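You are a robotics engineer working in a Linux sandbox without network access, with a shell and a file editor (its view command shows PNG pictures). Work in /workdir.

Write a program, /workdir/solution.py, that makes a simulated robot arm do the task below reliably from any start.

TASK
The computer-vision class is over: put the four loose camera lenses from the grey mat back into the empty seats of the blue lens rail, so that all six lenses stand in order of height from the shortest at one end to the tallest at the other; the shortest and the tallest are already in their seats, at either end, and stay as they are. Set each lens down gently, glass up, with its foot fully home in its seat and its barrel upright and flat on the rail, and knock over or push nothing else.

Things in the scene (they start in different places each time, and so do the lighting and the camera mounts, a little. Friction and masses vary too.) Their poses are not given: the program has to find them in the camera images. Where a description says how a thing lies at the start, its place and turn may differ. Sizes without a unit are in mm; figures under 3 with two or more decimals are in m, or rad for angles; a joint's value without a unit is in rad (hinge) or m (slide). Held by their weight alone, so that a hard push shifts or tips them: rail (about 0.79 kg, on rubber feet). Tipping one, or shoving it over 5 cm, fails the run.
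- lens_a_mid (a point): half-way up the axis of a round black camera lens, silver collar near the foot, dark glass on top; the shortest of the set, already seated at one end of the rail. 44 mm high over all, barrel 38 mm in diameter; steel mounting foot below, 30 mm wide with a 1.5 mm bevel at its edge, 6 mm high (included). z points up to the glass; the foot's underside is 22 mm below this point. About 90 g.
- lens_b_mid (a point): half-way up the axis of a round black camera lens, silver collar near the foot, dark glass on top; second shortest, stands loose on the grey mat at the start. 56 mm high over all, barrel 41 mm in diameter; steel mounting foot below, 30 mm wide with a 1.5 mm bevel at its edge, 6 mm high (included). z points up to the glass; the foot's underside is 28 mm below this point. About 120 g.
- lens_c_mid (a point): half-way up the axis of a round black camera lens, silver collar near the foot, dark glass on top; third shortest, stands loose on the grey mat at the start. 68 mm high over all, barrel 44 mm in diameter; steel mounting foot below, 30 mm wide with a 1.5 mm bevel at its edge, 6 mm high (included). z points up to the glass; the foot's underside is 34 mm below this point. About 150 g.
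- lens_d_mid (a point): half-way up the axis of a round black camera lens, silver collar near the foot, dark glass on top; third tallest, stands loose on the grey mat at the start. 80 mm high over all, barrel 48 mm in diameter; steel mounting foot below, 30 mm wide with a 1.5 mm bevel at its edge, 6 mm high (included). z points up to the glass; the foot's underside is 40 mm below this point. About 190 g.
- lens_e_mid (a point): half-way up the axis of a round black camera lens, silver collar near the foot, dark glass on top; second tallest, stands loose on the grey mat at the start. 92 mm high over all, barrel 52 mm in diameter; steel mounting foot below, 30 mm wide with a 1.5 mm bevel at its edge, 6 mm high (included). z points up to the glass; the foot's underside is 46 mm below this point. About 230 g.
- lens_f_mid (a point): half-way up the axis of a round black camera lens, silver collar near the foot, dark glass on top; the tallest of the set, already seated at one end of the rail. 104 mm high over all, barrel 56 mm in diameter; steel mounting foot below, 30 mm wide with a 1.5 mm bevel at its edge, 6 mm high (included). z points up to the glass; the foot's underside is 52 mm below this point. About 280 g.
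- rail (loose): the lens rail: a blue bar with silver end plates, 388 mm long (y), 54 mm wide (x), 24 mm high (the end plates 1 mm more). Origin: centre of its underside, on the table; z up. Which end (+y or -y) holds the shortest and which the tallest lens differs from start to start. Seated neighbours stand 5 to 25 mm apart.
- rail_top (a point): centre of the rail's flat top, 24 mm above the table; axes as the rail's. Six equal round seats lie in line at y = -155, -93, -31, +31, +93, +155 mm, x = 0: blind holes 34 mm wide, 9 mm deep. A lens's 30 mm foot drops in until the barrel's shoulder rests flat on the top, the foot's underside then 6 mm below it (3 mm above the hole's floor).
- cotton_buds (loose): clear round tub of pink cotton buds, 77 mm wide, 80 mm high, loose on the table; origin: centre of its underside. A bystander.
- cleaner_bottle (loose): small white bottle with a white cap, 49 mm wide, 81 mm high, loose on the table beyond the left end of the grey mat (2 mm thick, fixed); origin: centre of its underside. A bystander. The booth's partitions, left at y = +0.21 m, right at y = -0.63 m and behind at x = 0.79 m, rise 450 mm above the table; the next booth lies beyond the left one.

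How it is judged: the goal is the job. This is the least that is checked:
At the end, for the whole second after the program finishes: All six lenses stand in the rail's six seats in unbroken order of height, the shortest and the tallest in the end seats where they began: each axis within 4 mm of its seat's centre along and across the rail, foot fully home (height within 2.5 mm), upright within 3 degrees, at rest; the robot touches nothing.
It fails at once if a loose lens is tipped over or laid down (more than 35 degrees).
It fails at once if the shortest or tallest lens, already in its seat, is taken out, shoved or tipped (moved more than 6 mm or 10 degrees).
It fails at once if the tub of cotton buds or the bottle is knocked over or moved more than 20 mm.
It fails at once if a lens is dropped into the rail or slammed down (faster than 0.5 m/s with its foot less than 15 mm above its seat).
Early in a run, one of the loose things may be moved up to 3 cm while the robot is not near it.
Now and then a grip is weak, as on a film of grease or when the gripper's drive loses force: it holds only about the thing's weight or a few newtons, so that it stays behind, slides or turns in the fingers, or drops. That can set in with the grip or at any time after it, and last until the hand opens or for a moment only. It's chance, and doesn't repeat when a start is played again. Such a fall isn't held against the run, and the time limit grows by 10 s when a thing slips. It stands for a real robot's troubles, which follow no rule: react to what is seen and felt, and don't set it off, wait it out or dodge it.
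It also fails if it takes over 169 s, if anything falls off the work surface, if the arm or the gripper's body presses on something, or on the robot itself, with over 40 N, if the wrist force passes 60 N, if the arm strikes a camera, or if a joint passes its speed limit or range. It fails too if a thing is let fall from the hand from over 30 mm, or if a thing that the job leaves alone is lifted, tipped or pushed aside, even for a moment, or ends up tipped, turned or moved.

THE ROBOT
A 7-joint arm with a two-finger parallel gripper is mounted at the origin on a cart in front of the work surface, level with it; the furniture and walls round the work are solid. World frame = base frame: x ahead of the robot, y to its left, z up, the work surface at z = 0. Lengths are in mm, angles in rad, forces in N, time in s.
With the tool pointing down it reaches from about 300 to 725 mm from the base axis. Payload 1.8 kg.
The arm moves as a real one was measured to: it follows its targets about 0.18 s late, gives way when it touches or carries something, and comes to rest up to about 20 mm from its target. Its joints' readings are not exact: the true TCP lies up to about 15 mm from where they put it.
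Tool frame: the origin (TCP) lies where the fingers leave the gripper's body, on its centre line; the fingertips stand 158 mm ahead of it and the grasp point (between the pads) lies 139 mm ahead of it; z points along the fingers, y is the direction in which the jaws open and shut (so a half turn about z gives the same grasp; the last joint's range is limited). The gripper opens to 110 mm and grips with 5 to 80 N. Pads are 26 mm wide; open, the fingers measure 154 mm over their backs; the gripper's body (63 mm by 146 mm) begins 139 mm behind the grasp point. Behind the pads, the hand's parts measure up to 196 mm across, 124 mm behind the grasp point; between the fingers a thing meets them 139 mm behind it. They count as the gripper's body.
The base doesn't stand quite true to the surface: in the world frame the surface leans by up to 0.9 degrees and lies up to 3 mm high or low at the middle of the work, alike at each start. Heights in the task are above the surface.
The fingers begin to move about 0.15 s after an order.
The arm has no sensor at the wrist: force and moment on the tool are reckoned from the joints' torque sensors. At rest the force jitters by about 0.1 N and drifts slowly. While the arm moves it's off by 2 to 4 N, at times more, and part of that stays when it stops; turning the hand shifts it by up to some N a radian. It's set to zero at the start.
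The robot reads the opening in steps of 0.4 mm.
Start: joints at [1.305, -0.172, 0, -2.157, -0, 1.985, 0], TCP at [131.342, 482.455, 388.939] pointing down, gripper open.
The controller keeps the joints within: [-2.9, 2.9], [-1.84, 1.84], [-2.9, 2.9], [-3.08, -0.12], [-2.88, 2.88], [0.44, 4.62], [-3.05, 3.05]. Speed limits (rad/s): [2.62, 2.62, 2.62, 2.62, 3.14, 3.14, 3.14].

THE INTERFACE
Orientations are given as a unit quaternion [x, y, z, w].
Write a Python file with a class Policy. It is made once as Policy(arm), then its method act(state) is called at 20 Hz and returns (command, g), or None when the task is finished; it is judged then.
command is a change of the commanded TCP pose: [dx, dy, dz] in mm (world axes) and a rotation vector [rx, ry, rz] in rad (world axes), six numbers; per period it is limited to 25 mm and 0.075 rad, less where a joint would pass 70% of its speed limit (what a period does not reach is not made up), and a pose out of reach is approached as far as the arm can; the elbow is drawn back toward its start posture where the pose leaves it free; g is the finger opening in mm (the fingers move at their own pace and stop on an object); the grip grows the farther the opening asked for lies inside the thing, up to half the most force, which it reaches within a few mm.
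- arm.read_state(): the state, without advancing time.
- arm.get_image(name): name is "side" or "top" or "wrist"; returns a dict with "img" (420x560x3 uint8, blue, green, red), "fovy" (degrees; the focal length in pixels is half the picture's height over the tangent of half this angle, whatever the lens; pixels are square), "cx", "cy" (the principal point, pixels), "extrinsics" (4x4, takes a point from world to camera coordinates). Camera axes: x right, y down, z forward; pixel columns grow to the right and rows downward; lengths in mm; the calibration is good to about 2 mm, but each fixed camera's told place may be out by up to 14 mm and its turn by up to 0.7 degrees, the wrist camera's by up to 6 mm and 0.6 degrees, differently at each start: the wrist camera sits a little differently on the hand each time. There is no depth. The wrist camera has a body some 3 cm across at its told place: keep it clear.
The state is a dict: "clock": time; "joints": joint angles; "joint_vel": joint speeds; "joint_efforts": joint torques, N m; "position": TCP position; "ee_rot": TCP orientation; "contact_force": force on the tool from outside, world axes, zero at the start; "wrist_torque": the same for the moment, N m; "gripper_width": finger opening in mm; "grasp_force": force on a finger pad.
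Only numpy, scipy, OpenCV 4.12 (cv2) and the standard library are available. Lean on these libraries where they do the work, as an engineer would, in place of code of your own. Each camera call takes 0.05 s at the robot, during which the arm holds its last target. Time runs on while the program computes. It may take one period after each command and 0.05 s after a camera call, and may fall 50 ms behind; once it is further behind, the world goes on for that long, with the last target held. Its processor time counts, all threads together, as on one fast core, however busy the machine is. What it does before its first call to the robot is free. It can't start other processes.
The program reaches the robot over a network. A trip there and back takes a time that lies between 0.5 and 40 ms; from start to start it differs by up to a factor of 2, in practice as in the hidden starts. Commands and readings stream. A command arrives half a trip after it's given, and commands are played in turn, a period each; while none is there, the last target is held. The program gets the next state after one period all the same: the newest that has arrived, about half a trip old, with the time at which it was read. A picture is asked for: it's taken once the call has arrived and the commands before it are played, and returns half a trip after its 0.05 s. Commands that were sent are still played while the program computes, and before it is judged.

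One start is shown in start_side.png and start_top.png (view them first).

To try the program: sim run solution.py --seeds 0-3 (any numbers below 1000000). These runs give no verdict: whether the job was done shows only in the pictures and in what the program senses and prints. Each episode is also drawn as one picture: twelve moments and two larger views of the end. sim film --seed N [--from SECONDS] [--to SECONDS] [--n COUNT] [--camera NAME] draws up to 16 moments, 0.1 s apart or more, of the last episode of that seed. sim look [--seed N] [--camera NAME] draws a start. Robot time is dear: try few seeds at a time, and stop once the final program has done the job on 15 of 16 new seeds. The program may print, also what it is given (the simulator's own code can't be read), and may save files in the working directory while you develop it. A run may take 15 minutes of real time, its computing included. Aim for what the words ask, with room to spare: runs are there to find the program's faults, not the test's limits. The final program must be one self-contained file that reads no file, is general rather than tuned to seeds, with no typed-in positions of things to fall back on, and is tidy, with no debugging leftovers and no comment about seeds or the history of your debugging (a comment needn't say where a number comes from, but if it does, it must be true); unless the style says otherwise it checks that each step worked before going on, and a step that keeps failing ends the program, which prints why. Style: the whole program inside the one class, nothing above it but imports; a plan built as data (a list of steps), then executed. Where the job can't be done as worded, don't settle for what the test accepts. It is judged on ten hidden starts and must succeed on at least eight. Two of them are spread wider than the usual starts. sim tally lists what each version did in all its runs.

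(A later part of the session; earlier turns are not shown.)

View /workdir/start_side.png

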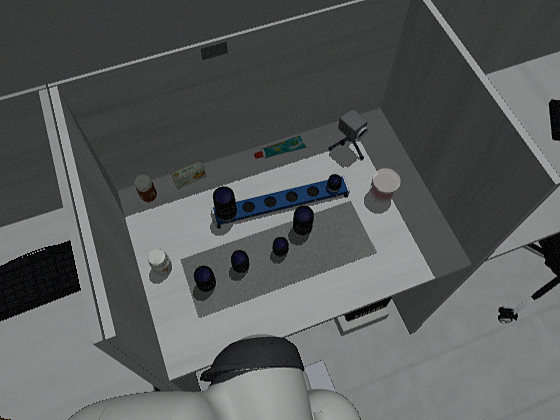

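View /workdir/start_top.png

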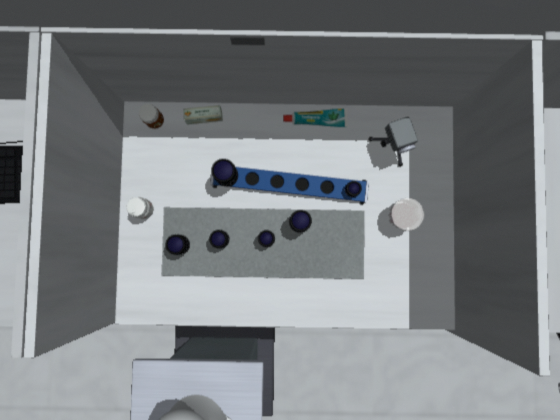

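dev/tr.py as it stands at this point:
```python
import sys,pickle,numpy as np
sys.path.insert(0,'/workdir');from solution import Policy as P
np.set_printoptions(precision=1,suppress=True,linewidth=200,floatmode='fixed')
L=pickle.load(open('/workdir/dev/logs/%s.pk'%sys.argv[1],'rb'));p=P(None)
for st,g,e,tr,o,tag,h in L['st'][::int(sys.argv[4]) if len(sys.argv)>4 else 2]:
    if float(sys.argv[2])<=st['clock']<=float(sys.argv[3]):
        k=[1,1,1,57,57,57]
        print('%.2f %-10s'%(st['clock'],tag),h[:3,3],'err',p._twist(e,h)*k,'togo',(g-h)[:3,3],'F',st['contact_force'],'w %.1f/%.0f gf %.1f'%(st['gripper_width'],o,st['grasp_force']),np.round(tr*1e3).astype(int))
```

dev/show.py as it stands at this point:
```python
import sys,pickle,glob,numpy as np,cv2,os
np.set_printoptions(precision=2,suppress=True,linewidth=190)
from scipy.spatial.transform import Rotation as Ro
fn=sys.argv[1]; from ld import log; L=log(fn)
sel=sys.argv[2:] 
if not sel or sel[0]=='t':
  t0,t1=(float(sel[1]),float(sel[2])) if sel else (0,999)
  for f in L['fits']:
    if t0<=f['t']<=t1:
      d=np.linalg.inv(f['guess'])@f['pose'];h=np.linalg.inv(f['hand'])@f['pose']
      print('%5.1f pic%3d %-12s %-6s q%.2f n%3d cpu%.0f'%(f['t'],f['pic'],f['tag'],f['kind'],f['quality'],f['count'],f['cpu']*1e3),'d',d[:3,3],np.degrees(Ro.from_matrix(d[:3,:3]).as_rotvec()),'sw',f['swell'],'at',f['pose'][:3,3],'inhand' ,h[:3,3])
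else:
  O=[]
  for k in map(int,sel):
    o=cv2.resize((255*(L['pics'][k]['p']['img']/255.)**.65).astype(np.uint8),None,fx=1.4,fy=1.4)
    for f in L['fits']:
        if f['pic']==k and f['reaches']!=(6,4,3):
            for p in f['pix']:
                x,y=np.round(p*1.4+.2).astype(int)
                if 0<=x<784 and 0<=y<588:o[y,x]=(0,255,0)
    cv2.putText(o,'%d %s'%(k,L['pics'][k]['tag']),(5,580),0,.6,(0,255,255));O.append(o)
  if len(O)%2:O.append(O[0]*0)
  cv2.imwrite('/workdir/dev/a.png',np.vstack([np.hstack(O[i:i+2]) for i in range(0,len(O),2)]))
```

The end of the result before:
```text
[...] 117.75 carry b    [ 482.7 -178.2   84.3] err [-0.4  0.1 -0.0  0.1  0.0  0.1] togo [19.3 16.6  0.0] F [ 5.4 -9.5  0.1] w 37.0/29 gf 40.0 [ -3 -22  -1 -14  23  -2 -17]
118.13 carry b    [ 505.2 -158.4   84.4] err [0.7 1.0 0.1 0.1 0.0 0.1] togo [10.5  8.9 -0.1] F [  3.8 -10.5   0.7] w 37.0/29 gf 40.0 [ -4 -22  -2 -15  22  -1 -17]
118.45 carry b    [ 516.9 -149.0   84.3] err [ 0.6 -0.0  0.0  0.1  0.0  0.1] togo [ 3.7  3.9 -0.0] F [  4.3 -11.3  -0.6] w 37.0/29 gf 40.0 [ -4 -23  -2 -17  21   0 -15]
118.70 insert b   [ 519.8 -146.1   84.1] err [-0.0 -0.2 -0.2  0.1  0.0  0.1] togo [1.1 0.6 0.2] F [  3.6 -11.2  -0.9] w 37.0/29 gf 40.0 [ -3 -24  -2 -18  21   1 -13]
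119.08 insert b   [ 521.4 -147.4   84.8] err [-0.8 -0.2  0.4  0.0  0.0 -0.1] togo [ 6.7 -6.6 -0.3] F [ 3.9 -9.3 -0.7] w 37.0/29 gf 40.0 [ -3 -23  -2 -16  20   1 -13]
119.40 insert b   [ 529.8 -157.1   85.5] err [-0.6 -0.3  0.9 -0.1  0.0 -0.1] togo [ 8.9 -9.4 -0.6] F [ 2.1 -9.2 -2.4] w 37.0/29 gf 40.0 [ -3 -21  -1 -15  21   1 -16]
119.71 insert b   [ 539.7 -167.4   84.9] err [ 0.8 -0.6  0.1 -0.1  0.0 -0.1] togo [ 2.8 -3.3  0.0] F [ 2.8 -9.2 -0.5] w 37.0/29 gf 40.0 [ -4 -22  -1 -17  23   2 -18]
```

```bash
cd /workdir && python3 dev/tr.py 2239324 102 119 4 | cut -c1-200; python3 dev/show.py 2239324 t 102 112 | cut -c1-220 | awk 'NR<400' | grep -v "(7, 2)" | head -70
```

```text
102.17 carry b    [ 508.7 -272.0   85.8] err [ 0.2  0.1 -0.1 -0.0  0.0 -0.0] togo [ 12.7 -11.0   0.1] F [-0.9 -0.7 -4.0] w 37.0/29 gf 40.0 [ -1 -12  -3  -7  16  -2 -11]
102.44 carry b    [ 520.2 -281.4   85.7] err [ 1.0 -0.4 -0.1 -0.0 -0.0  0.0] togo [ 3.5 -3.5  0.1] F [-0.5 -1.8 -2.8] w 37.0/29 gf 40.0 [ -1 -14  -3 -10  16  -1 -11]
102.71 insert b   [ 523.3 -284.2   85.1] err [ 0.3  0.1 -0.8 -0.0  0.0  0.1] togo [ 0.6 -1.0  0.8] F [-2.1 -0.8 -1.1] w 37.0/29 gf 40.0 [ -1 -16  -3 -10  17  -2 -11]
102.97 insert b   [ 523.2 -284.8   85.4] err [-0.7  0.5 -0.5  0.0  0.1  0.1] togo [ 4.9 -7.3  0.7] F [-1.9  0.3 -1.9] w 37.0/29 gf 40.0 [ -2 -15  -3  -9  17  -2 -11]
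103.24 insert b   [ 526.5 -291.4   87.6] err [-1.0 -0.2  1.5 -0.1 -0.0 -0.2] togo [  8.5 -12.3  -1.0] F [-0.8  0.9 -2.8] w 37.0/29 gf 40.0 [ -2 -12  -3  -7  17  -2 -13]
103.50 insert b   [ 532.9 -302.4   86.8] err [-0.9 -0.7  0.3 -0.1  0.1 -0.1] togo [  7.4 -10.0   0.0] F [-1.2  0.3 -2.4] w 37.0/29 gf 40.0 [ -2 -12  -2  -6  18  -2 -14]
103.77 insert b   [ 539.4 -312.4   86.8] err [ 0.3 -2.0  0.0 -0.1  0.0 -0.1] togo [ 2.6 -1.3  0.1] F [-0.6 -1.7 -1.5] w 37.0/29 gf 40.0 [ -2 -14  -1 -10  19  -1 -15]
104.03 insert b   [ 542.2 -313.5   86.7] err [-0.4 -0.2 -0.2 -0.0  0.0 -0.1] togo [ 7.4 -1.3  0.2] F [-0.9 -0.4 -2.5] w 37.0/29 gf 40.0 [ -2 -14  -1  -9  19  -1 -16]
104.29 set_down b/low [ 549.8 -314.6   88.4] err [0.0 0.0 0.0 0.0 0.0 0.0] togo [ 0.1 -0.0 -0.6] F [-0.2 -0.6 -3.2] w 37.0/29 gf 14.0 [ -2 -13  -1  -8  19  -1 -15]
104.62 set_down b/low [ 556.9 -316.0   85.3] err [ 7.0 -1.3 -2.4  0.1  0.1  0.2] togo [-6.8  1.3  0.0] F [ 0.1 -0.7 -2.8] w 38.7/29 gf 14.0 [ -2 -17  -2 -12  18   3 -15]
104.82 set_down b/low [ 552.7 -315.6   86.8] err [ 2.8 -0.9  0.8  0.0 -0.0 -0.0] togo [-2.5  0.8 -3.8] F [ 0.8 -1.3 -1.3] w 38.7/29 gf 14.0 [ -2 -18  -2 -15  18   5 -15]
105.02 set_down b/low [ 551.9 -315.4   85.1] err [ 1.7 -0.7  1.4  0.0 -0.0 -0.0] togo [-1.5  0.7 -4.5] F [ 0.1 -1.5  0.7] w 38.7/29 gf 14.0 [ -2 -19  -2 -18  18   8 -15]
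105.22 set_down b/low [ 550.8 -315.5   83.8] err [ 0.5 -0.8  2.4  0.0  0.0 -0.1] togo [-0.2  0.7 -5.6] F [-0.7 -1.0  0.8] w 38.7/29 gf 14.0 [ -2 -18  -2 -21  18  12 -16]
105.42 set_down b/low [ 549.6 -315.2   82.2] err [-0.9 -0.4  3.2  0.0  0.1 -0.1] togo [ 1.2  0.3 -6.3] F [-2.5 -1.6  2.8] w 38.7/29 gf 14.0 [ -2 -15  -2 -22  18  16 -16]
105.62 set_down b/low [ 548.8 -315.1   81.1] err [0.0 0.0 0.0 0.0 0.0 0.0] togo [0.0 0.0 0.0] F [-4.0 -2.0  5.5] w 38.7/29 gf 14.0 [ -2 -18  -2 -21  18  12 -16]
106.12 set_down b/low [ 548.6 -315.8   81.4] err [-0.3 -0.7  0.3 -0.0 -0.1 -0.1] togo [ 0.3  0.7 -0.3] F [-2.6 -0.6  2.2] w 41.2/50 gf 3.3 [ -2 -18  -2 -20  18  11 -16]
106.33 set_down b/low [ 548.7 -315.6   81.3] err [-0.2 -0.4  0.3 -0.0 -0.1 -0.0] togo [ 0.2  0.4 -0.3] F [-0.8 -1.0 -0.4] w 48.4/50 gf 0.1 [ -1 -17  -2 -19  17  11 -15]
106.53 grip b     [ 549.0 -315.1   81.4] err [ 0.2  0.0  0.3 -0.0 -0.1  0.0] togo [-0.2 -0.0 -0.3] F [-0.8 -1.3 -0.5] w 49.9/50 gf 0.1 [ -1 -16  -2 -19  17  10 -15]
107.35 grip b     [ 549.3 -315.3   81.3] err [ 0.6 -0.1  0.6 -0.0 -0.0  0.0] togo [-1.0  0.2 -1.8] F [-1.0 -0.8 -0.6] w 49.9/50 gf 0.2 [ -1 -16  -2 -19  17  10 -15]
107.55 grip b     [ 548.9 -315.2   80.4] err [ 0.5 -0.1  0.8  0.0  0.1 -0.0] togo [-2.9  0.3 -8.1] F [-1.4 -0.3  0.2] w 49.9/50 gf 0.3 [ -1 -17  -2 -21  17  12 -15]
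107.75 grip b     [ 543.9 -315.7   72.9] err [-2.7 -0.7 -1.5  0.1  0.5 -0.0] togo [ 1.6  0.8 -2.1] F [-2.1 -1.4 -0.2] w 49.9/50 gf 1.3 [ -1 -19  -1 -22  18  15 -15]
107.95 grip b     [ 542.0 -315.2   69.6] err [-3.8 -0.3 -2.0  0.1  0.6 -0.0] togo [3.5 0.3 1.2] F [-2.9  0.1  1.7] w 49.9/50 gf 1.7 [ -1 -19   0 -20  20  16 -15]
108.15 grip b     [ 543.8 -314.7   72.6] err [-1.8  0.2  1.6  0.0  0.4  0.1] togo [ 1.7 -0.1 -1.8] F [-2.0 -0.8  2.1] w 49.9/50 gf 1.5 [ -1 -18   0 -22  21  20 -15]
108.35 grip b     [ 542.6 -314.2   70.6] err [-2.9  0.7 -0.2  0.1  0.4  0.0] togo [ 2.9 -0.7  0.2] F [-2.1 -1.0  0.7] w 49.9/50 gf 1.6 [ -1 -17   1 -20  22  23 -15]
108.55 grip b     [ 542.7 -314.4   70.5] err [-2.8  0.5 -0.4  0.1  0.4  0.0] togo [ 2.8 -0.5  0.3] F [-2.6 -0.8  1.2] w 49.9/50 gf 1.9 [ -2 -16   1 -19  24  25 -16]
108.75 grip b     [ 542.9 -314.6   70.6] err [-2.6  0.3 -0.3  0.0  0.3  0.0] togo [ 2.6 -0.3  0.3] F [-2.6 -0.7  1.6] w 49.9/50 gf 2.0 [ -2 -14   2 -17  25  28 -16]
108.95 grip b     [ 543.1 -314.6   70.7] err [-2.4  0.3 -0.1  0.0  0.3  0.0] togo [ 2.4 -0.3  0.1] F [-3.5 -0.8  1.6] w 49.9/50 gf 2.2 [ -2 -13   2 -16  26  30 -16]
109.15 grip b     [ 543.3 -314.7   70.8] err [-2.2  0.2  0.0  0.0  0.3  0.0] togo [ 2.2 -0.2 -0.0] F [-4.1 -0.3  1.7] w 49.9/50 gf 2.4 [ -2 -12   3 -15  26  32 -16]
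109.35 grip b     [ 543.5 -314.7   70.9] err [-2.0  0.2  0.1  0.0  0.2  0.0] togo [ 2.0 -0.2 -0.1] F [-4.6 -0.5  1.9] w 49.9/29 gf 2.5 [ -2 -11   3 -14  27  35 -16]
109.55 grip b     [ 543.5 -314.9   70.8] err [-2.0  0.0  0.0  0.1  0.2 -0.0] togo [ 2.0 -0.0 -0.0] F [-6.6 -0.8  1.0] w 40.1/29 gf 36.6 [ -1 -10   4 -13  28  37 -16]
109.75 grip b     [ 543.5 -314.8   70.8] err [-2.0  0.1  0.0  0.1  0.2 -0.0] togo [ 2.0 -0.1 -0.0] F [-6.9 -0.8  1.3] w 40.1/29 gf 36.6 [ -1  -9   4 -12  28  39 -16]
110.75 set_down b [ 543.5 -314.8   70.9] err [-0.2  0.1 -0.1 -0.1 -0.3  0.0] togo [ 1.0 -0.3  0.3] F [-7.0 -0.8  1.3] w 40.1/29 gf 36.6 [ -1  -9   4 -11  28  39 -16]
110.95 set_down b [ 544.1 -314.7   71.8] err [-0.4  0.3  0.7 -0.1 -0.7  0.1] togo [ 7.6 -1.9  1.1] F [-1.4 -1.3  0.1] w 40.1/29 gf 36.5 [  0  -7   4 -10  27  38 -15]
111.15 set_down b [ 546.6 -309.8   79.7] err [-3.3  6.4  7.2  0.6 -0.4  0.3] togo [15.2 -9.0 -4.3] F [ 0.4  0.1 -1.1] w 40.1/29 gf 36.5 [  1  -6   3  -9  26  38 -14]
111.35 set_down b [ 545.9 -302.2   72.6] err [-12.9  16.0  -2.0   1.5  -0.3   0.4] togo [ 23.2 -18.3   4.5] F [ 1.1 -1.4 -1.7] w 40.1/29 gf 36.5 [  2  -5   1  -7  24  36 -13]
111.55 set_down b/low [ 540.2 -297.8   54.1] err [-26.1  22.1 -22.4   2.4  -0.1   0.3] togo [ 29.8 -22.9  22.2] F [ 3.5 -2.4  6.2] w 40.1/29 gf 38.2 [ 5 -2 -2 -4 21 33 -9]
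111.75 set_down b/low [ 564.1 -313.8   60.4] err [ -5.0   6.7 -15.9   0.2  -3.5   0.5] togo [ 6.0 -6.9 13.5] F [-1.1 -1.7 -4.4] w 37.8/29 gf 36.6 [ 9  2 -6  0 18 29 -7]
111.95 set_down b/low [ 568.6 -316.1   64.7] err [-1.3  4.5 -9.8 -0.3 -4.5  0.6] togo [ 1.5 -4.6  6.8] F [-2.8 -0.1 -1.0] w 38.2/29 gf 37.5 [12  6 -9  4 14 25 -7]
112.15 set_down b/low [ 568.8 -316.9   62.5] err [-1.2  3.8 -9.7 -0.5 -4.3  0.7] togo [ 1.3 -3.8  6.6] F [-3.1 -1.3 -1.2] w 38.2/29 gf 37.5 [ 15  10 -13   8  11  22  -8]
112.35 set_down b/low [ 568.6 -317.1   59.4] err [ -1.5   3.6 -10.5  -0.6  -4.2   0.7] togo [ 1.5 -3.6  7.4] F [-0.5 -1.1 -2.0] w 38.2/29 gf 37.5 [ 17  14 -17  12   9  18  -9]
112.55 set_down b/low [ 567.9 -317.8   57.4] err [ -2.3   2.9 -10.2  -0.7  -4.0   0.8] togo [ 2.3 -2.9  7.0] F [ 0.8 -1.1  0.9] w 38.2/29 gf 37.8 [ 18  18 -21  15   8  14 -11]
112.75 set_down b/low [ 567.8 -317.9   57.3] err [-2.3  2.8 -7.9 -0.7 -4.0  0.8] togo [ 2.4 -2.7  4.7] F [ 1.9 -1.2  1.9] w 38.2/29 gf 38.0 [ 19  22 -25  19   7  10 -12]
112.95 set_down b/low [ 567.6 -318.2   57.1] err [-2.6  2.5 -5.7 -0.8 -4.0  0.8] togo [ 2.6 -2.5  2.5] F [ 1.3 -1.0  4.5] w 38.2/29 gf 38.3 [ 20  26 -29  23   7   6 -13]
113.15 set_down b/low [ 567.4 -318.4   56.9] err [-2.9  2.3 -3.5 -0.8 -3.9  0.8] togo [ 2.9 -2.3  0.4] F [ 1.1 -0.2  7.4] w 38.2/29 gf 38.5 [ 20  29 -33  27   7   2 -14]
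113.35 set_down b/low [ 567.1 -318.7   56.7] err [-0.1 -0.1 -0.1 -0.0  0.0 -0.0] togo [0.1 0.1 0.1] F [ 1.0  0.6 10.1] w 38.2/29 gf 38.9 [ 19  25 -28  22   7   7 -13]
113.62 set_down b/low [ 567.2 -319.1   56.7] err [ 0.0 -0.5 -0.0 -0.2 -0.6  0.1] togo [-0.0  0.5  0.0] F [-0.6  1.3  9.6] w 38.2/50 gf 38.5 [ 20  27 -28  25   7   4 -13]
113.82 set_down b/low [ 566.2 -319.5   53.7] err [-1.0 -0.9 -3.0 -0.3 -0.7  0.1] togo [1.0 0.9 3.0] F [ 0.2 -0.2  1.9] w 49.1/50 gf 0.7 [ 20  31 -28  29   8   0 -14]
114.08 grip b     [ 565.7 -319.8   52.0] err [-1.5 -1.2 -4.7 -0.3 -0.7  0.1] togo [1.5 1.2 4.7] F [-1.5  1.5  5.2] w 49.9/50 gf 3.3 [ 21  35 -28  33   9  -4 -14]
114.28 grip b     [ 565.7 -319.8   52.0] err [-1.5 -1.2 -4.7 -0.3 -0.7  0.1] togo [1.5 1.2 4.7] F [-1.5  1.5  5.3] w 49.9/50 gf 3.3 [ 21  39 -28  37   9  -8 -15]
114.47 grip b     [ 565.7 -319.8   52.0] err [-1.5 -1.2 -4.8 -0.3 -0.7  0.1] togo [1.5 1.2 4.8] F [-1.4  1.5  5.4] w 49.9/50 gf 3.3 [ 22  43 -28  41  10 -12 -15]
114.67 grip b     [ 565.6 -319.8   51.9] err [-1.5 -1.2 -4.9 -0.3 -0.6  0.1] togo [1.5 1.2 4.9] F [-1.1  1.9  6.3] w 49.9/50 gf 3.4 [ 22  47 -28  45  11 -16 -15]
114.88 grip b     [ 565.6 -319.8   51.8] err [-1.6 -1.1 -5.0 -0.3 -0.6  0.1] togo [1.6 1.1 5.0] F [-0.7  1.4  7.1] w 49.9/50 gf 3.6 [ 23  51 -28  49  12 -20 -15]
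115.08 grip b     [ 565.6 -319.7   51.7] err [-1.6 -1.1 -5.1 -0.3 -0.6  0.1] togo [1.6 1.1 5.1] F [-0.5  1.1  7.8] w 49.9/50 gf 3.8 [ 23  55 -28  53  13 -24 -15]
115.28 grip b     [ 565.6 -319.6   51.6] err [-1.6 -1.0 -5.2 -0.3 -0.6  0.1] togo [1.6 1.0 5.2] F [-0.6  0.6  8.4] w 49.9/50 gf 4.0 [ 24  59 -28  57  13 -28 -16]
115.47 grip b     [ 565.6 -319.5   51.4] err [-1.6 -0.9 -5.3 -0.3 -0.6  0.1] togo [1.6 0.9 5.3] F [-0.6  0.1  9.4] w 49.9/50 gf 4.2 [ 24  60 -28  60  14 -32 -16]
115.74 grip b     [ 565.5 -319.5   51.3] err [-1.6 -0.9 -5.4 -0.2 -0.5  0.2] togo [0.6 1.3 4.3] F [-0.5  0.1 11.0] w 49.9/50 gf 4.6 [ 24  60 -28  60  15 -33 -16]
115.94 grip b     [ 566.5 -320.4   50.6] err [ 0.2 -2.1 -5.2 -0.1  0.7  0.4] togo [-2.9  3.1  2.2] F [-9.0  3.8 13.2] w 49.9/50 gf 9.3 [ 24  59 -27  59  15 -32 -15]
116.14 grip b     [ 585.6 -330.7   51.1] err [18.2 -9.7  0.0 -2.2 -7.6 -0.4] togo [-18.2   9.7  -0.0] F [ 2.6 -1.5  3.5] w 49.9/63 gf 0.7 [ 28  60 -31  60  11 -36 -17]
116.34 grip b     [ 555.2 -317.0   42.4] err [-12.3   4.0  -8.6  -0.1  -3.0  -0.7] togo [12.3 -4.0  8.6] F [-2.8 -0.8 -2.2] w 62.7/63 gf 0.0 [ 31  60 -32  60   8 -40 -16]
116.54 grip b     [ 558.7 -317.7   34.7] err [ -8.8   3.3 -16.3  -0.1  -1.6  -0.2] togo [ 8.8 -3.3 21.2] F [-1.3  0.8  1.6] w 62.7/63 gf 2.3 [ 33  60 -33  60   6 -44 -17]
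116.74 grip b     [ 558.3 -317.9   36.0] err [ -9.2   3.1 -19.0  -0.1  -1.6  -0.2] togo [ 9.2 -3.1 39.8] F [ 1.0 -0.2 -1.0] w 63.1/63 gf 0.8 [ 36  60 -34  60   4 -47 -17]
116.94 grip b     [ 560.7 -319.1   48.0] err [ -6.8   1.9 -22.7  -0.3  -1.8  -0.0] togo [ 6.8 -1.9 57.5] F [-0.8 -1.4 -2.8] w 63.1/63 gf 0.0 [ 38  60 -35  60   3 -50 -18]
117.14 grip b     [ 561.0 -318.0   79.4] err [ -6.5   3.0 -17.3  -0.3  -1.7   0.1] togo [ 6.5 -3.0 56.9] F [ 0.4 -0.4 -1.1] w 63.1/63 gf 0.0 [ 40  60 -36  60   2 -53 -19]
117.34 grip b     [ 559.9 -317.1  111.2] err [ -7.6   3.9 -15.1  -0.2  -1.6   0.1] togo [ 7.6 -3.9 48.2] F [ 0.7 -1.0 -1.5] w 63.1/63 gf 0.0 [ 41  60 -37  60   1 -57 -20]
117.54 grip b     [ 561.0 -317.4  135.7] err [ -6.4   3.6 -15.1  -0.3  -1.7   0.1] togo [ 6.4 -3.6 32.2] F [-0.2 -2.2 -0.6] w 63.1/63 gf 0.0 [ 42  60 -38  60  -1 -60 -21]
117.74 approach b [ 561.6 -317.5  146.1] err [ -5.8   3.5 -17.4  -0.3  -1.6   0.2] togo [ 4.6 -2.8 21.8] F [-0.5 -0.8 -0.3] w 63.1/110 gf 0.0 [ 42  60 -38  60  -1 -60 -22]
117.94 approach b [ 570.4 -321.4  144.7] err [  3.9  -1.0 -22.2  -0.6  -1.7   0.4] togo [-7.0  2.8 23.2] F [ 1.6 -1.0 -2.0] w 106.2/110 gf 0.0 [ 42  60 -38  60  -1 -60 -23]
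118.14 approach b [ 586.8 -331.2  158.3] err [ 22.6 -12.2  -9.3  -1.0  -3.9   0.4] togo [-25.6  13.9   9.6] F [ 0.1 -2.3 -2.6] w 110.0/110 gf 0.0 [ 44  58 -39  59  -3 -60 -21]
118.34 approach b [ 570.9 -326.0  171.3] err [ 8.9 -8.2  3.4 -0.1 -3.3  0.3] togo [-10.1   8.9  -3.4] F [-0.8 -0.8  2.6] w 110.0/110 gf 0.0 [ 47  60 -41  60  -6 -60 -18]
118.54 approach b [ 551.1 -313.9  146.2] err [-10.0   3.4 -21.7   0.9  -0.2  -0.1] togo [ 9.7 -3.2 21.7] F [ 1.2 -1.0 -4.3] w 110.0/110 gf 0.0 [ 50  58 -42  60 -10 -60 -14]
118.74 approach b [ 557.7 -316.1  155.9] err [ -3.2   1.0 -12.0   0.4  -0.6  -0.3] togo [ 3.2 -1.0 12.0] F [ 1.2 -0.9 -1.3] w 110.0/110 gf 0.0 [ 53  60 -42  60 -14 -60 -11]
118.94 approach b [ 555.8 -314.9  154.8] err [ -5.1   2.2 -13.1   0.5  -0.3  -0.3] togo [ 5.0 -2.2 13.1] F [-0.1 -0.5 -2.4] w 110.0/110 gf 0.0 [ 56  60 -42  60 -18 -60  -8]
102.2 pic173 carry b      barrel q1.00 n 89 cpu12 d [-0.13  0.21 -0.15] [ 0.23  0.06 -0.  ] sw [-0.13 -0.  ] at [ 510.6  -271.54   34.06] inhand [ -1.2    1.23 -51.66]
102.4 pic174 carry b      barrel q0.94 n 89 cpu20 d [0.29 0.17 0.5 ] [ 0.3  -0.15  0.  ] sw [-0.22 -0.  ] at [ 521.56 -281.02   34.66] inhand [ -0.78   1.17 -51.01]
102.7 pic175 insert b     barrel q0.98 n 89 cpu12 d [ 0.06  0.27 -0.32] [ 0.31 -0.15  0.  ] sw [-0.24 -0.  ] at [ 524.32 -283.21   33.22] inhand [ -1.01   1.29 -51.83]
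102.7 pic175 insert b     rim    q0.81 n 62 cpu16 d [-0.59 -0.83  1.21] [-0.   -0.02 -0.02] sw [0.01 0.32 0.07] at [ 604.66 -227.43   24.91] inhand [-67.4   73.16 -59.74]
103.0 pic176 insert b     barrel q1.00 n 89 cpu16 d [0.31 0.08 0.62] [ 0.16 -0.09  0.  ] sw [-0.3 -0. ] at [ 524.26 -284.29   34.29] inhand [ -0.7    1.35 -51.2 ]
103.2 pic177 insert b     barrel q0.97 n 89 cpu16 d [0.29 0.09 0.39] [ 0.06 -0.16  0.  ] sw [-0.33 -0.  ] at [ 527.92 -291.25   36.13] inhand [ -0.72   1.37 -51.43]
103.5 pic178 insert b     barrel q0.99 n 89 cpu24 d [0.24 0.03 0.22] [ 0.08 -0.17  0.  ] sw [-0.27 -0.  ] at [ 534.24 -302.39   35.13] inhand [ -0.77   1.31 -51.61]
103.9 pic179 insert b     barrel q0.98 n 89 cpu20 d [ 0.57 -0.15  0.31] [-0.13 -0.55 -0.  ] sw [-0.31 -0.  ] at [ 541.76 -313.12   34.95] inhand [ -0.44   1.13 -51.53]
104.2 pic180 insert b     barrel q0.98 n 90 cpu12 d [ 0.7  -0.1   0.47] [-0.09 -0.59  0.  ] sw [-0.15 -0.  ] at [ 546.39 -313.34   36.49] inhand [ -0.31   1.18 -51.36]
104.3 pic182 set_down b   glass  q0.99 n 72 cpu8 d [-0.78  0.5   1.27] [ 0. -0. -0.] sw [-0.] at [ 553.93 -314.65   37.65] inhand [ -0.46   1.15 -50.55]
104.3 pic182 set_down b   barrel q0.93 n 90 cpu16 d [ 0.44 -0.2   0.3 ] [-0.19 -0.35 -0.  ] sw [-0.47 -0.  ] at [ 553.67 -315.06   37.95] inhand [ -0.03   0.95 -50.25]
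105.8 pic183 set_down b/low glass  q0.83 n 72 cpu28 d [ -5.94   0.45 -13.77] [0.01 0.   0.  ] sw [-0.] at [ 547.32 -313.65   16.69] inhand [ -1.    -0.43 -64.01]
105.8 pic183 set_down b/low barrel q0.67 n 96 cpu28 d [-0.75  1.86 -0.78] [ 1.88  0.49 -0.  ] sw [-0.54 -0.  ] at [ 549.28 -313.17   15.93] inhand [ -1.74   1.45 -64.75]
105.8 pic183 set_down b/low barrel q0.94 n 99 cpu20 d [2.21 3.86 2.68] [ 4.45 -1.53 -0.  ] sw [-0.55  0.  ] at [ 559.89 -317.69   20.97] inhand [  1.19  12.53 -59.55]
105.8 pic183 set_down b/low barrel q0.95 n 99 cpu28 d [8.22 5.83 2.74] [ 6.62 -8.2  -0.  ] sw [-0.67  0.  ] at [ 559.23 -317.1    20.04] inhand [  0.7   11.8  -60.49]
105.8 pic183 set_down b/low barrel q0.78 n 99 cpu28 d [-1.56  2.42 -7.62] [2.47 0.7  0.  ] sw [-0.93  0.  ] at [ 551.58 -301.52   10.37] inhand [-13.55   2.14 -70.39]
105.8 pic183 set_down b/low barrel q0.73 n102 cpu32 d [-5.57  8.01 -7.07] [7.08 4.48 0.  ] sw [-0.9 -0. ] at [ 549.5  -300.41   10.34] inhand [-14.36  -0.07 -70.45]
105.8 pic183 set_down b/low barrel q0.74 n100 cpu28 d [-9.32 13.59 -4.62] [12.88  7.57 -0.  ] sw [-1.14  0.  ] at [ 551.54 -304.81   10.69] inhand [-10.29   2.57 -70.04]
105.8 pic183 set_down b/low barrel q0.94 n 99 cpu24 d [-5.55 17.75  4.42] [19.42  6.18 -0.  ] sw [-0.87  0.  ] at [ 558.3  -316.31   19.15] inhand [  0.07  10.78 -61.4 ]
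105.8 pic183 set_down b/low barrel q0.95 n 97 cpu12 d [-7.29 12.43  4.02] [13.79  8.45 -0.  ] sw [-0.65  0.  ] at [ 559.32 -317.23   20.34] inhand [  0.82  11.9  -60.18]
105.8 pic183 set_down b/low barrel q0.95 n 99 cpu12 d [-4.08  6.33  3.03] [ 7.13  5.18 -0.  ] sw [-0.7  0. ] at [ 559.59 -317.8    20.91] inhand [  1.34  12.25 -59.61]
105.8 pic183 set_down b/low barrel q0.96 n 99 cpu16 d [ 2.22 -9.72  3.4 ] [-10.12  -1.56  -0.  ] sw [-0.61  0.  ] at [ 560.25 -317.75   21.03] inhand [  1.2   12.89 -59.48]
105.8 pic183 set_down b/low barrel q0.83 n 92 cpu16 d [-0.99 -8.75 -5.59] [-6.55  1.6  -0.  ] sw [-0.55 -0.  ] at [ 560.16 -295.08   14.89] inhand [-21.18   9.67 -65.83]
105.8 pic183 set_down b/low barrel q0.86 n103 cpu16 d [-9.21 -7.16  0.61] [-7.86 11.57 -0.  ] sw [-0.5 -0. ] at [ 544.68 -281.2    26.45] inhand [-32.82  -7.77 -54.58]
105.8 pic183 set_down b/low barrel q0.86 n103 cpu16 d [-14.96   7.2    2.59] [ 6.84 17.5   0.  ] sw [-0.59  0.  ] at [ 542.63 -281.88   26.93] inhand [-31.86  -9.71 -54.12]
105.8 pic183 set_down b/low barrel q0.75 n100 cpu16 d [-11.59  25.43  -1.44] [23.35  9.86  0.  ] sw [-1.33  0.  ] at [ 547.82 -301.98    9.91] inhand [-12.56  -1.5  -70.89]
105.8 pic183 set_down b/low barrel q0.67 n102 cpu16 d [-25.7   16.18   1.76] [15.6  23.49 -0.  ] sw [-1.19  0.  ] at [ 547.5  -306.84   10.92] inhand [ -7.72  -1.15 -69.84]
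105.8 pic183 set_down b/low barrel q0.99 n 94 cpu16 d [-21.24   9.65   6.54] [10.87 23.33  0.  ] sw [-0.3 -0. ] at [ 556.53 -316.6    18.96] inhand [  0.6    9.07 -61.61]
105.8 pic183 set_down b/low barrel q0.84 n104 cpu20 d [-12.97  -0.29   5.16] [-0.12 15.61  0.  ] sw [-0.24 -0.  ] at [ 561.57 -318.65   22.59] inhand [  1.89  14.3  -57.89]
106.5 pic184 set_down b/low glass  q0.75 n 72 cpu24 d [-2.33 -0.69 -2.85] [0.01 0.01 0.  ] sw [0.] at [ 545.21 -312.44   14.92] inhand [ -1.6   -3.44 -66.51]
106.5 pic184 set_down b/low barrel q0.66 n120 cpu44 d [-3.48  2.2  -3.44] [ 2.1   2.25 -0.  ] sw [-2.23  0.02] at [ 547.92 -309.3    11.52] inhand [ -5.07  -1.16 -69.91]
106.5 pic184 set_down b/low barrel q0.88 n122 cpu20 d [1.61 4.65 3.13] [ 4.87 -0.69 -0.  ] sw [-0.52  0.  ] at [ 558.56 -316.     19.8 ] inhand [ -0.    10.21 -61.46]
106.5 pic184 set_down b/low barrel q0.90 n121 cpu20 d [7.66 7.44 3.9 ] [ 7.96 -7.28  0.  ] sw [-0.41  0.  ] at [ 558.61 -315.72   19.71] inhand [ -0.28  10.23 -61.56]
106.5 pic184 set_down b/low barrel q0.79 n118 cpu28 d [ 0.11  3.34 -5.27] [ 3.45 -0.57 -0.  ] sw [-1.19  0.  ] at [ 550.05 -302.49   10.64] inhand [-12.1   -0.01 -70.84]
106.5 pic184 set_down b/low barrel q0.85 n117 cpu24 d [-3.15 11.38 -3.86] [10.88  2.56  0.  ] sw [-0.74 -0.  ] at [ 550.66 -302.47   11.05] inhand [-12.21   0.59 -70.42]
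106.5 pic184 set_down b/low barrel q0.78 n111 cpu24 d [-10.02  12.98  -2.85] [12.28  9.03  0.  ] sw [-0.98  0.  ] at [ 549.21 -302.87   10.78] inhand [-11.6   -0.78 -70.7 ]
106.5 pic184 set_down b/low barrel q0.72 n120 cpu20 d [-11.38  13.21   0.48] [13.62 10.94  0.  ] sw [-0.74  0.  ] at [ 552.05 -309.08   13.31] inhand [ -5.88   2.87 -68.08]
106.5 pic184 set_down b/low barrel q0.90 n121 cpu24 d [-7.04 13.86  5.43] [15.05  8.91 -0.  ] sw [-0.67  0.  ] at [ 558.61 -316.22   20.03] inhand [  0.21  10.29 -61.24]
106.5 pic184 set_down b/low barrel q0.88 n121 cpu24 d [-4.69  7.35  3.69] [7.84 6.16 0.  ] sw [-0.55  0.  ] at [ 558.5  -316.03   19.86] inhand [  0.04  10.16 -61.41]
106.5 pic184 set_down b/low barrel q0.90 n121 cpu20 d [ 1.8  -8.85  3.87] [-9.84 -0.8   0.  ] sw [-0.56  0.  ] at [ 558.77 -316.22   20.07] inhand [  0.19  10.46 -61.19]
106.5 pic184 set_down b/low barrel q0.75 n118 cpu12 d [ 1.99 -7.48 -5.25] [-5.82 -1.37 -0.  ] sw [-0.67 -0.  ] at [ 558.7  -297.05   12.86] inhand [-18.72   7.76 -68.58]
106.5 pic184 set_down b/low barrel q0.84 n120 cpu16 d [-9.57 -8.93  3.11] [-10.08  11.82   0.  ] sw [-0.46  0.  ] at [ 540.68 -280.47   27.08] inhand [-32.7  -12.58 -54.69]
106.5 pic184 set_down b/low barrel q0.83 n114 cpu16 d [-15.17   5.79   4.38] [ 5.62 17.85  0.  ] sw [-0.51  0.  ] at [ 539.61 -281.03   27.25] inhand [-32.   -13.55 -54.53]
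106.5 pic184 set_down b/low barrel q0.84 n110 cpu16 d [-9.71 28.16  2.68] [27.59  8.95 -0.  ] sw [-0.9 -0. ] at [ 549.59 -303.24   10.77] inhand [-11.29  -0.36 -70.7 ]
106.5 pic184 set_down b/low barrel q0.72 n117 cpu16 d [-25.4   19.64   4.41] [19.77 24.37 -0.  ] sw [-1.88  0.01] at [ 549.45 -306.02   10.7 ] inhand [ -8.52  -0.1  -70.75]
106.5 pic184 set_down b/low barrel q0.90 n121 cpu20 d [-19.4   13.95   9.1 ] [15.56 23.23  0.  ] sw [-0.69  0.  ] at [ 558.57 -316.57   20.32] inhand [  0.56  10.3  -60.94]
106.5 pic184 set_down b/low barrel q0.94 n114 cpu16 d [-11.78   1.25   6.2 ] [ 0.92 15.41  0.  ] sw [-0.71  0.01] at [ 560.51 -318.27   22.59] inhand [  1.95  12.43 -58.63]
107.0 pic185 grip b       glass  q0.89 n 72 cpu24 d [-2.24 -0.53 -1.92] [ 0.01  0.   -0.  ] sw [0.] at [ 545.48 -313.42   17.85] inhand [ -0.84  -3.46 -63.7 ]
107.0 pic185 grip b       barrel q0.67 n121 cpu40 d [-2.26  3.31 -2.6 ] [ 3.34  1.39 -0.  ] sw [-1.68  0.01] at [ 549.1  -311.65   15.29] inhand [ -3.09  -0.1  -66.24]
107.0 pic185 grip b       barrel q0.89 n122 cpu20 d [0.81 3.9  1.37] [ 4.57 -0.32 -0.  ] sw [-0.52  0.  ] at [ 558.53 -316.11   20.86] inhand [ -0.04   9.81 -60.54]
107.0 pic185 grip b       barrel q0.90 n121 cpu24 d [7.12 6.74 1.89] [ 7.61 -7.01  0.  ] sw [-0.43  0.  ] at [ 558.57 -315.84   20.64] inhand [ -0.32   9.81 -60.76]
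107.0 pic185 grip b       barrel q0.80 n118 cpu24 d [-0.82  2.24 -7.58] [ 2.4   0.07 -0.  ] sw [-1.25  0.01] at [ 549.44 -302.     11.45] inhand [-12.66  -1.08 -70.16]
107.0 pic185 grip b       barrel q0.80 n116 cpu20 d [-6.22  9.24 -6.61] [8.56 5.36 0.  ] sw [-0.61 -0.  ] at [ 549.   -299.77   11.9 ] inhand [-14.81  -1.84 -69.73]
107.0 pic185 grip b       barrel q0.78 n119 cpu28 d [-9.95 13.98 -4.9 ] [13.42  8.23 -0.  ] sw [-1.45  0.01] at [ 550.12 -304.01   11.53] inhand [-10.77  -0.13 -70.06]
107.0 pic185 grip b       barrel q0.78 n120 cpu24 d [-12.56  12.71  -1.83] [12.95 11.12 -0.  ] sw [-1.02  0.  ] at [ 551.7  -309.05   13.87] inhand [ -6.02   2.13 -67.66]
107.0 pic185 grip b       barrel q0.91 n120 cpu20 d [-8.6  13.3   3.75] [14.57  9.72  0.  ] sw [-0.25 -0.  ] at [ 558.52 -315.88   21.03] inhand [ -0.27   9.76 -60.37]
107.0 pic185 grip b       barrel q0.89 n121 cpu24 d [-5.74  6.62  2.05] [7.41 6.59 0.  ] sw [-0.53  0.  ] at [ 558.39 -316.1    20.95] inhand [ -0.04   9.66 -60.45]
107.0 pic185 grip b       barrel q0.92 n121 cpu24 d [  0.8  -10.06   2.26] [-10.13  -0.28  -0.  ] sw [-0.47  0.  ] at [ 558.79 -316.14   21.03] inhand [ -0.05  10.07 -60.36]
107.0 pic185 grip b       barrel q0.81 n120 cpu28 d [ 8.03 -3.67 -3.29] [-1.84 -7.82  0.  ] sw [-1.04  0.  ] at [ 561.02 -305.08   16.74] inhand [-11.29  10.76 -64.73]
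107.0 pic185 grip b       barrel q0.84 n120 cpu20 d [-8.15 -7.8  -0.66] [-8.66 10.75  0.  ] sw [-0.67  0.  ] at [ 542.14 -281.3    26.  ] inhand [-32.23 -11.38 -55.87]
107.0 pic185 grip b       barrel q0.83 n114 cpu32 d [-14.16   7.45   1.02] [ 6.52 16.78  0.  ] sw [-0.66  0.  ] at [ 540.52 -281.88   26.35] inhand [-31.43 -12.91 -55.53]
107.0 pic185 grip b       barrel q0.81 n101 cpu28 d [-14.33  26.58   0.55] [25.21 13.45  0.  ] sw [-0.39 -0.01] at [ 548.22 -299.31   12.43] inhand [-15.15  -2.68 -69.22]
107.0 pic185 grip b       barrel q0.79 n112 cpu32 d [-26.56  19.71   3.49] [19.8  24.84 -0.  ] sw [-1.88  0.01] at [ 549.64 -306.15   12.41] inhand [ -8.59  -0.3  -69.16]
107.0 pic185 grip b       barrel q0.91 n121 cpu28 d [-21.07  13.38   7.68] [15.01 23.67  0.  ] sw [-0.55 -0.  ] at [ 558.42 -316.56   21.26] inhand [  0.42   9.75 -60.14]
107.0 pic185 grip b       barrel q0.94 n113 cpu24 d [-13.16  -0.07   4.47] [ 0.2  15.53  0.  ] sw [-0.84  0.01] at [ 560.15 -318.47   23.14] inhand [  2.05  11.72 -58.22]
109.9 pic186 grip b       glass  q0.47 n 72 cpu16 d [ -6.5   -0.24 -14.56] [ 0.01  0.   -0.  ] sw [-0.] at [ 538.46 -310.04    6.  ] inhand [ -3.67  -6.07 -64.83]
109.9 pic186 grip b       barrel q0.43 n101 cpu44 d [-2.08  0.17 -2.53] [-0.1   0.91 -0.  ] sw [-0.77  0.  ] at [ 538.95 -308.      3.49] inhand [ -5.75  -5.89 -67.35]
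109.9 pic186 grip b       barrel q0.85 n105 cpu24 d [ 1.77 15.23  6.29] [16.01  0.15  0.  ] sw [-0.3 -0. ] at [ 561.5  -315.18   15.93] inhand [ -1.91  17.52 -55.04]
109.9 pic186 grip b       barrel q0.63 n105 cpu32 d [-4.93 -3.44 -5.36] [-3.01  4.23  0.  ] sw [-0.79 -0.  ] at [ 544.36 -298.26    1.86] inhand [-16.15  -1.93 -69.05]
109.9 pic186 grip b       barrel q0.59 n 98 cpu36 d [-2.    3.72 -4.54] [ 3.79  1.64 -0.  ] sw [-0.82  0.  ] at [ 543.95 -298.21    2.81] inhand [-16.15  -2.34 -68.1 ]
```

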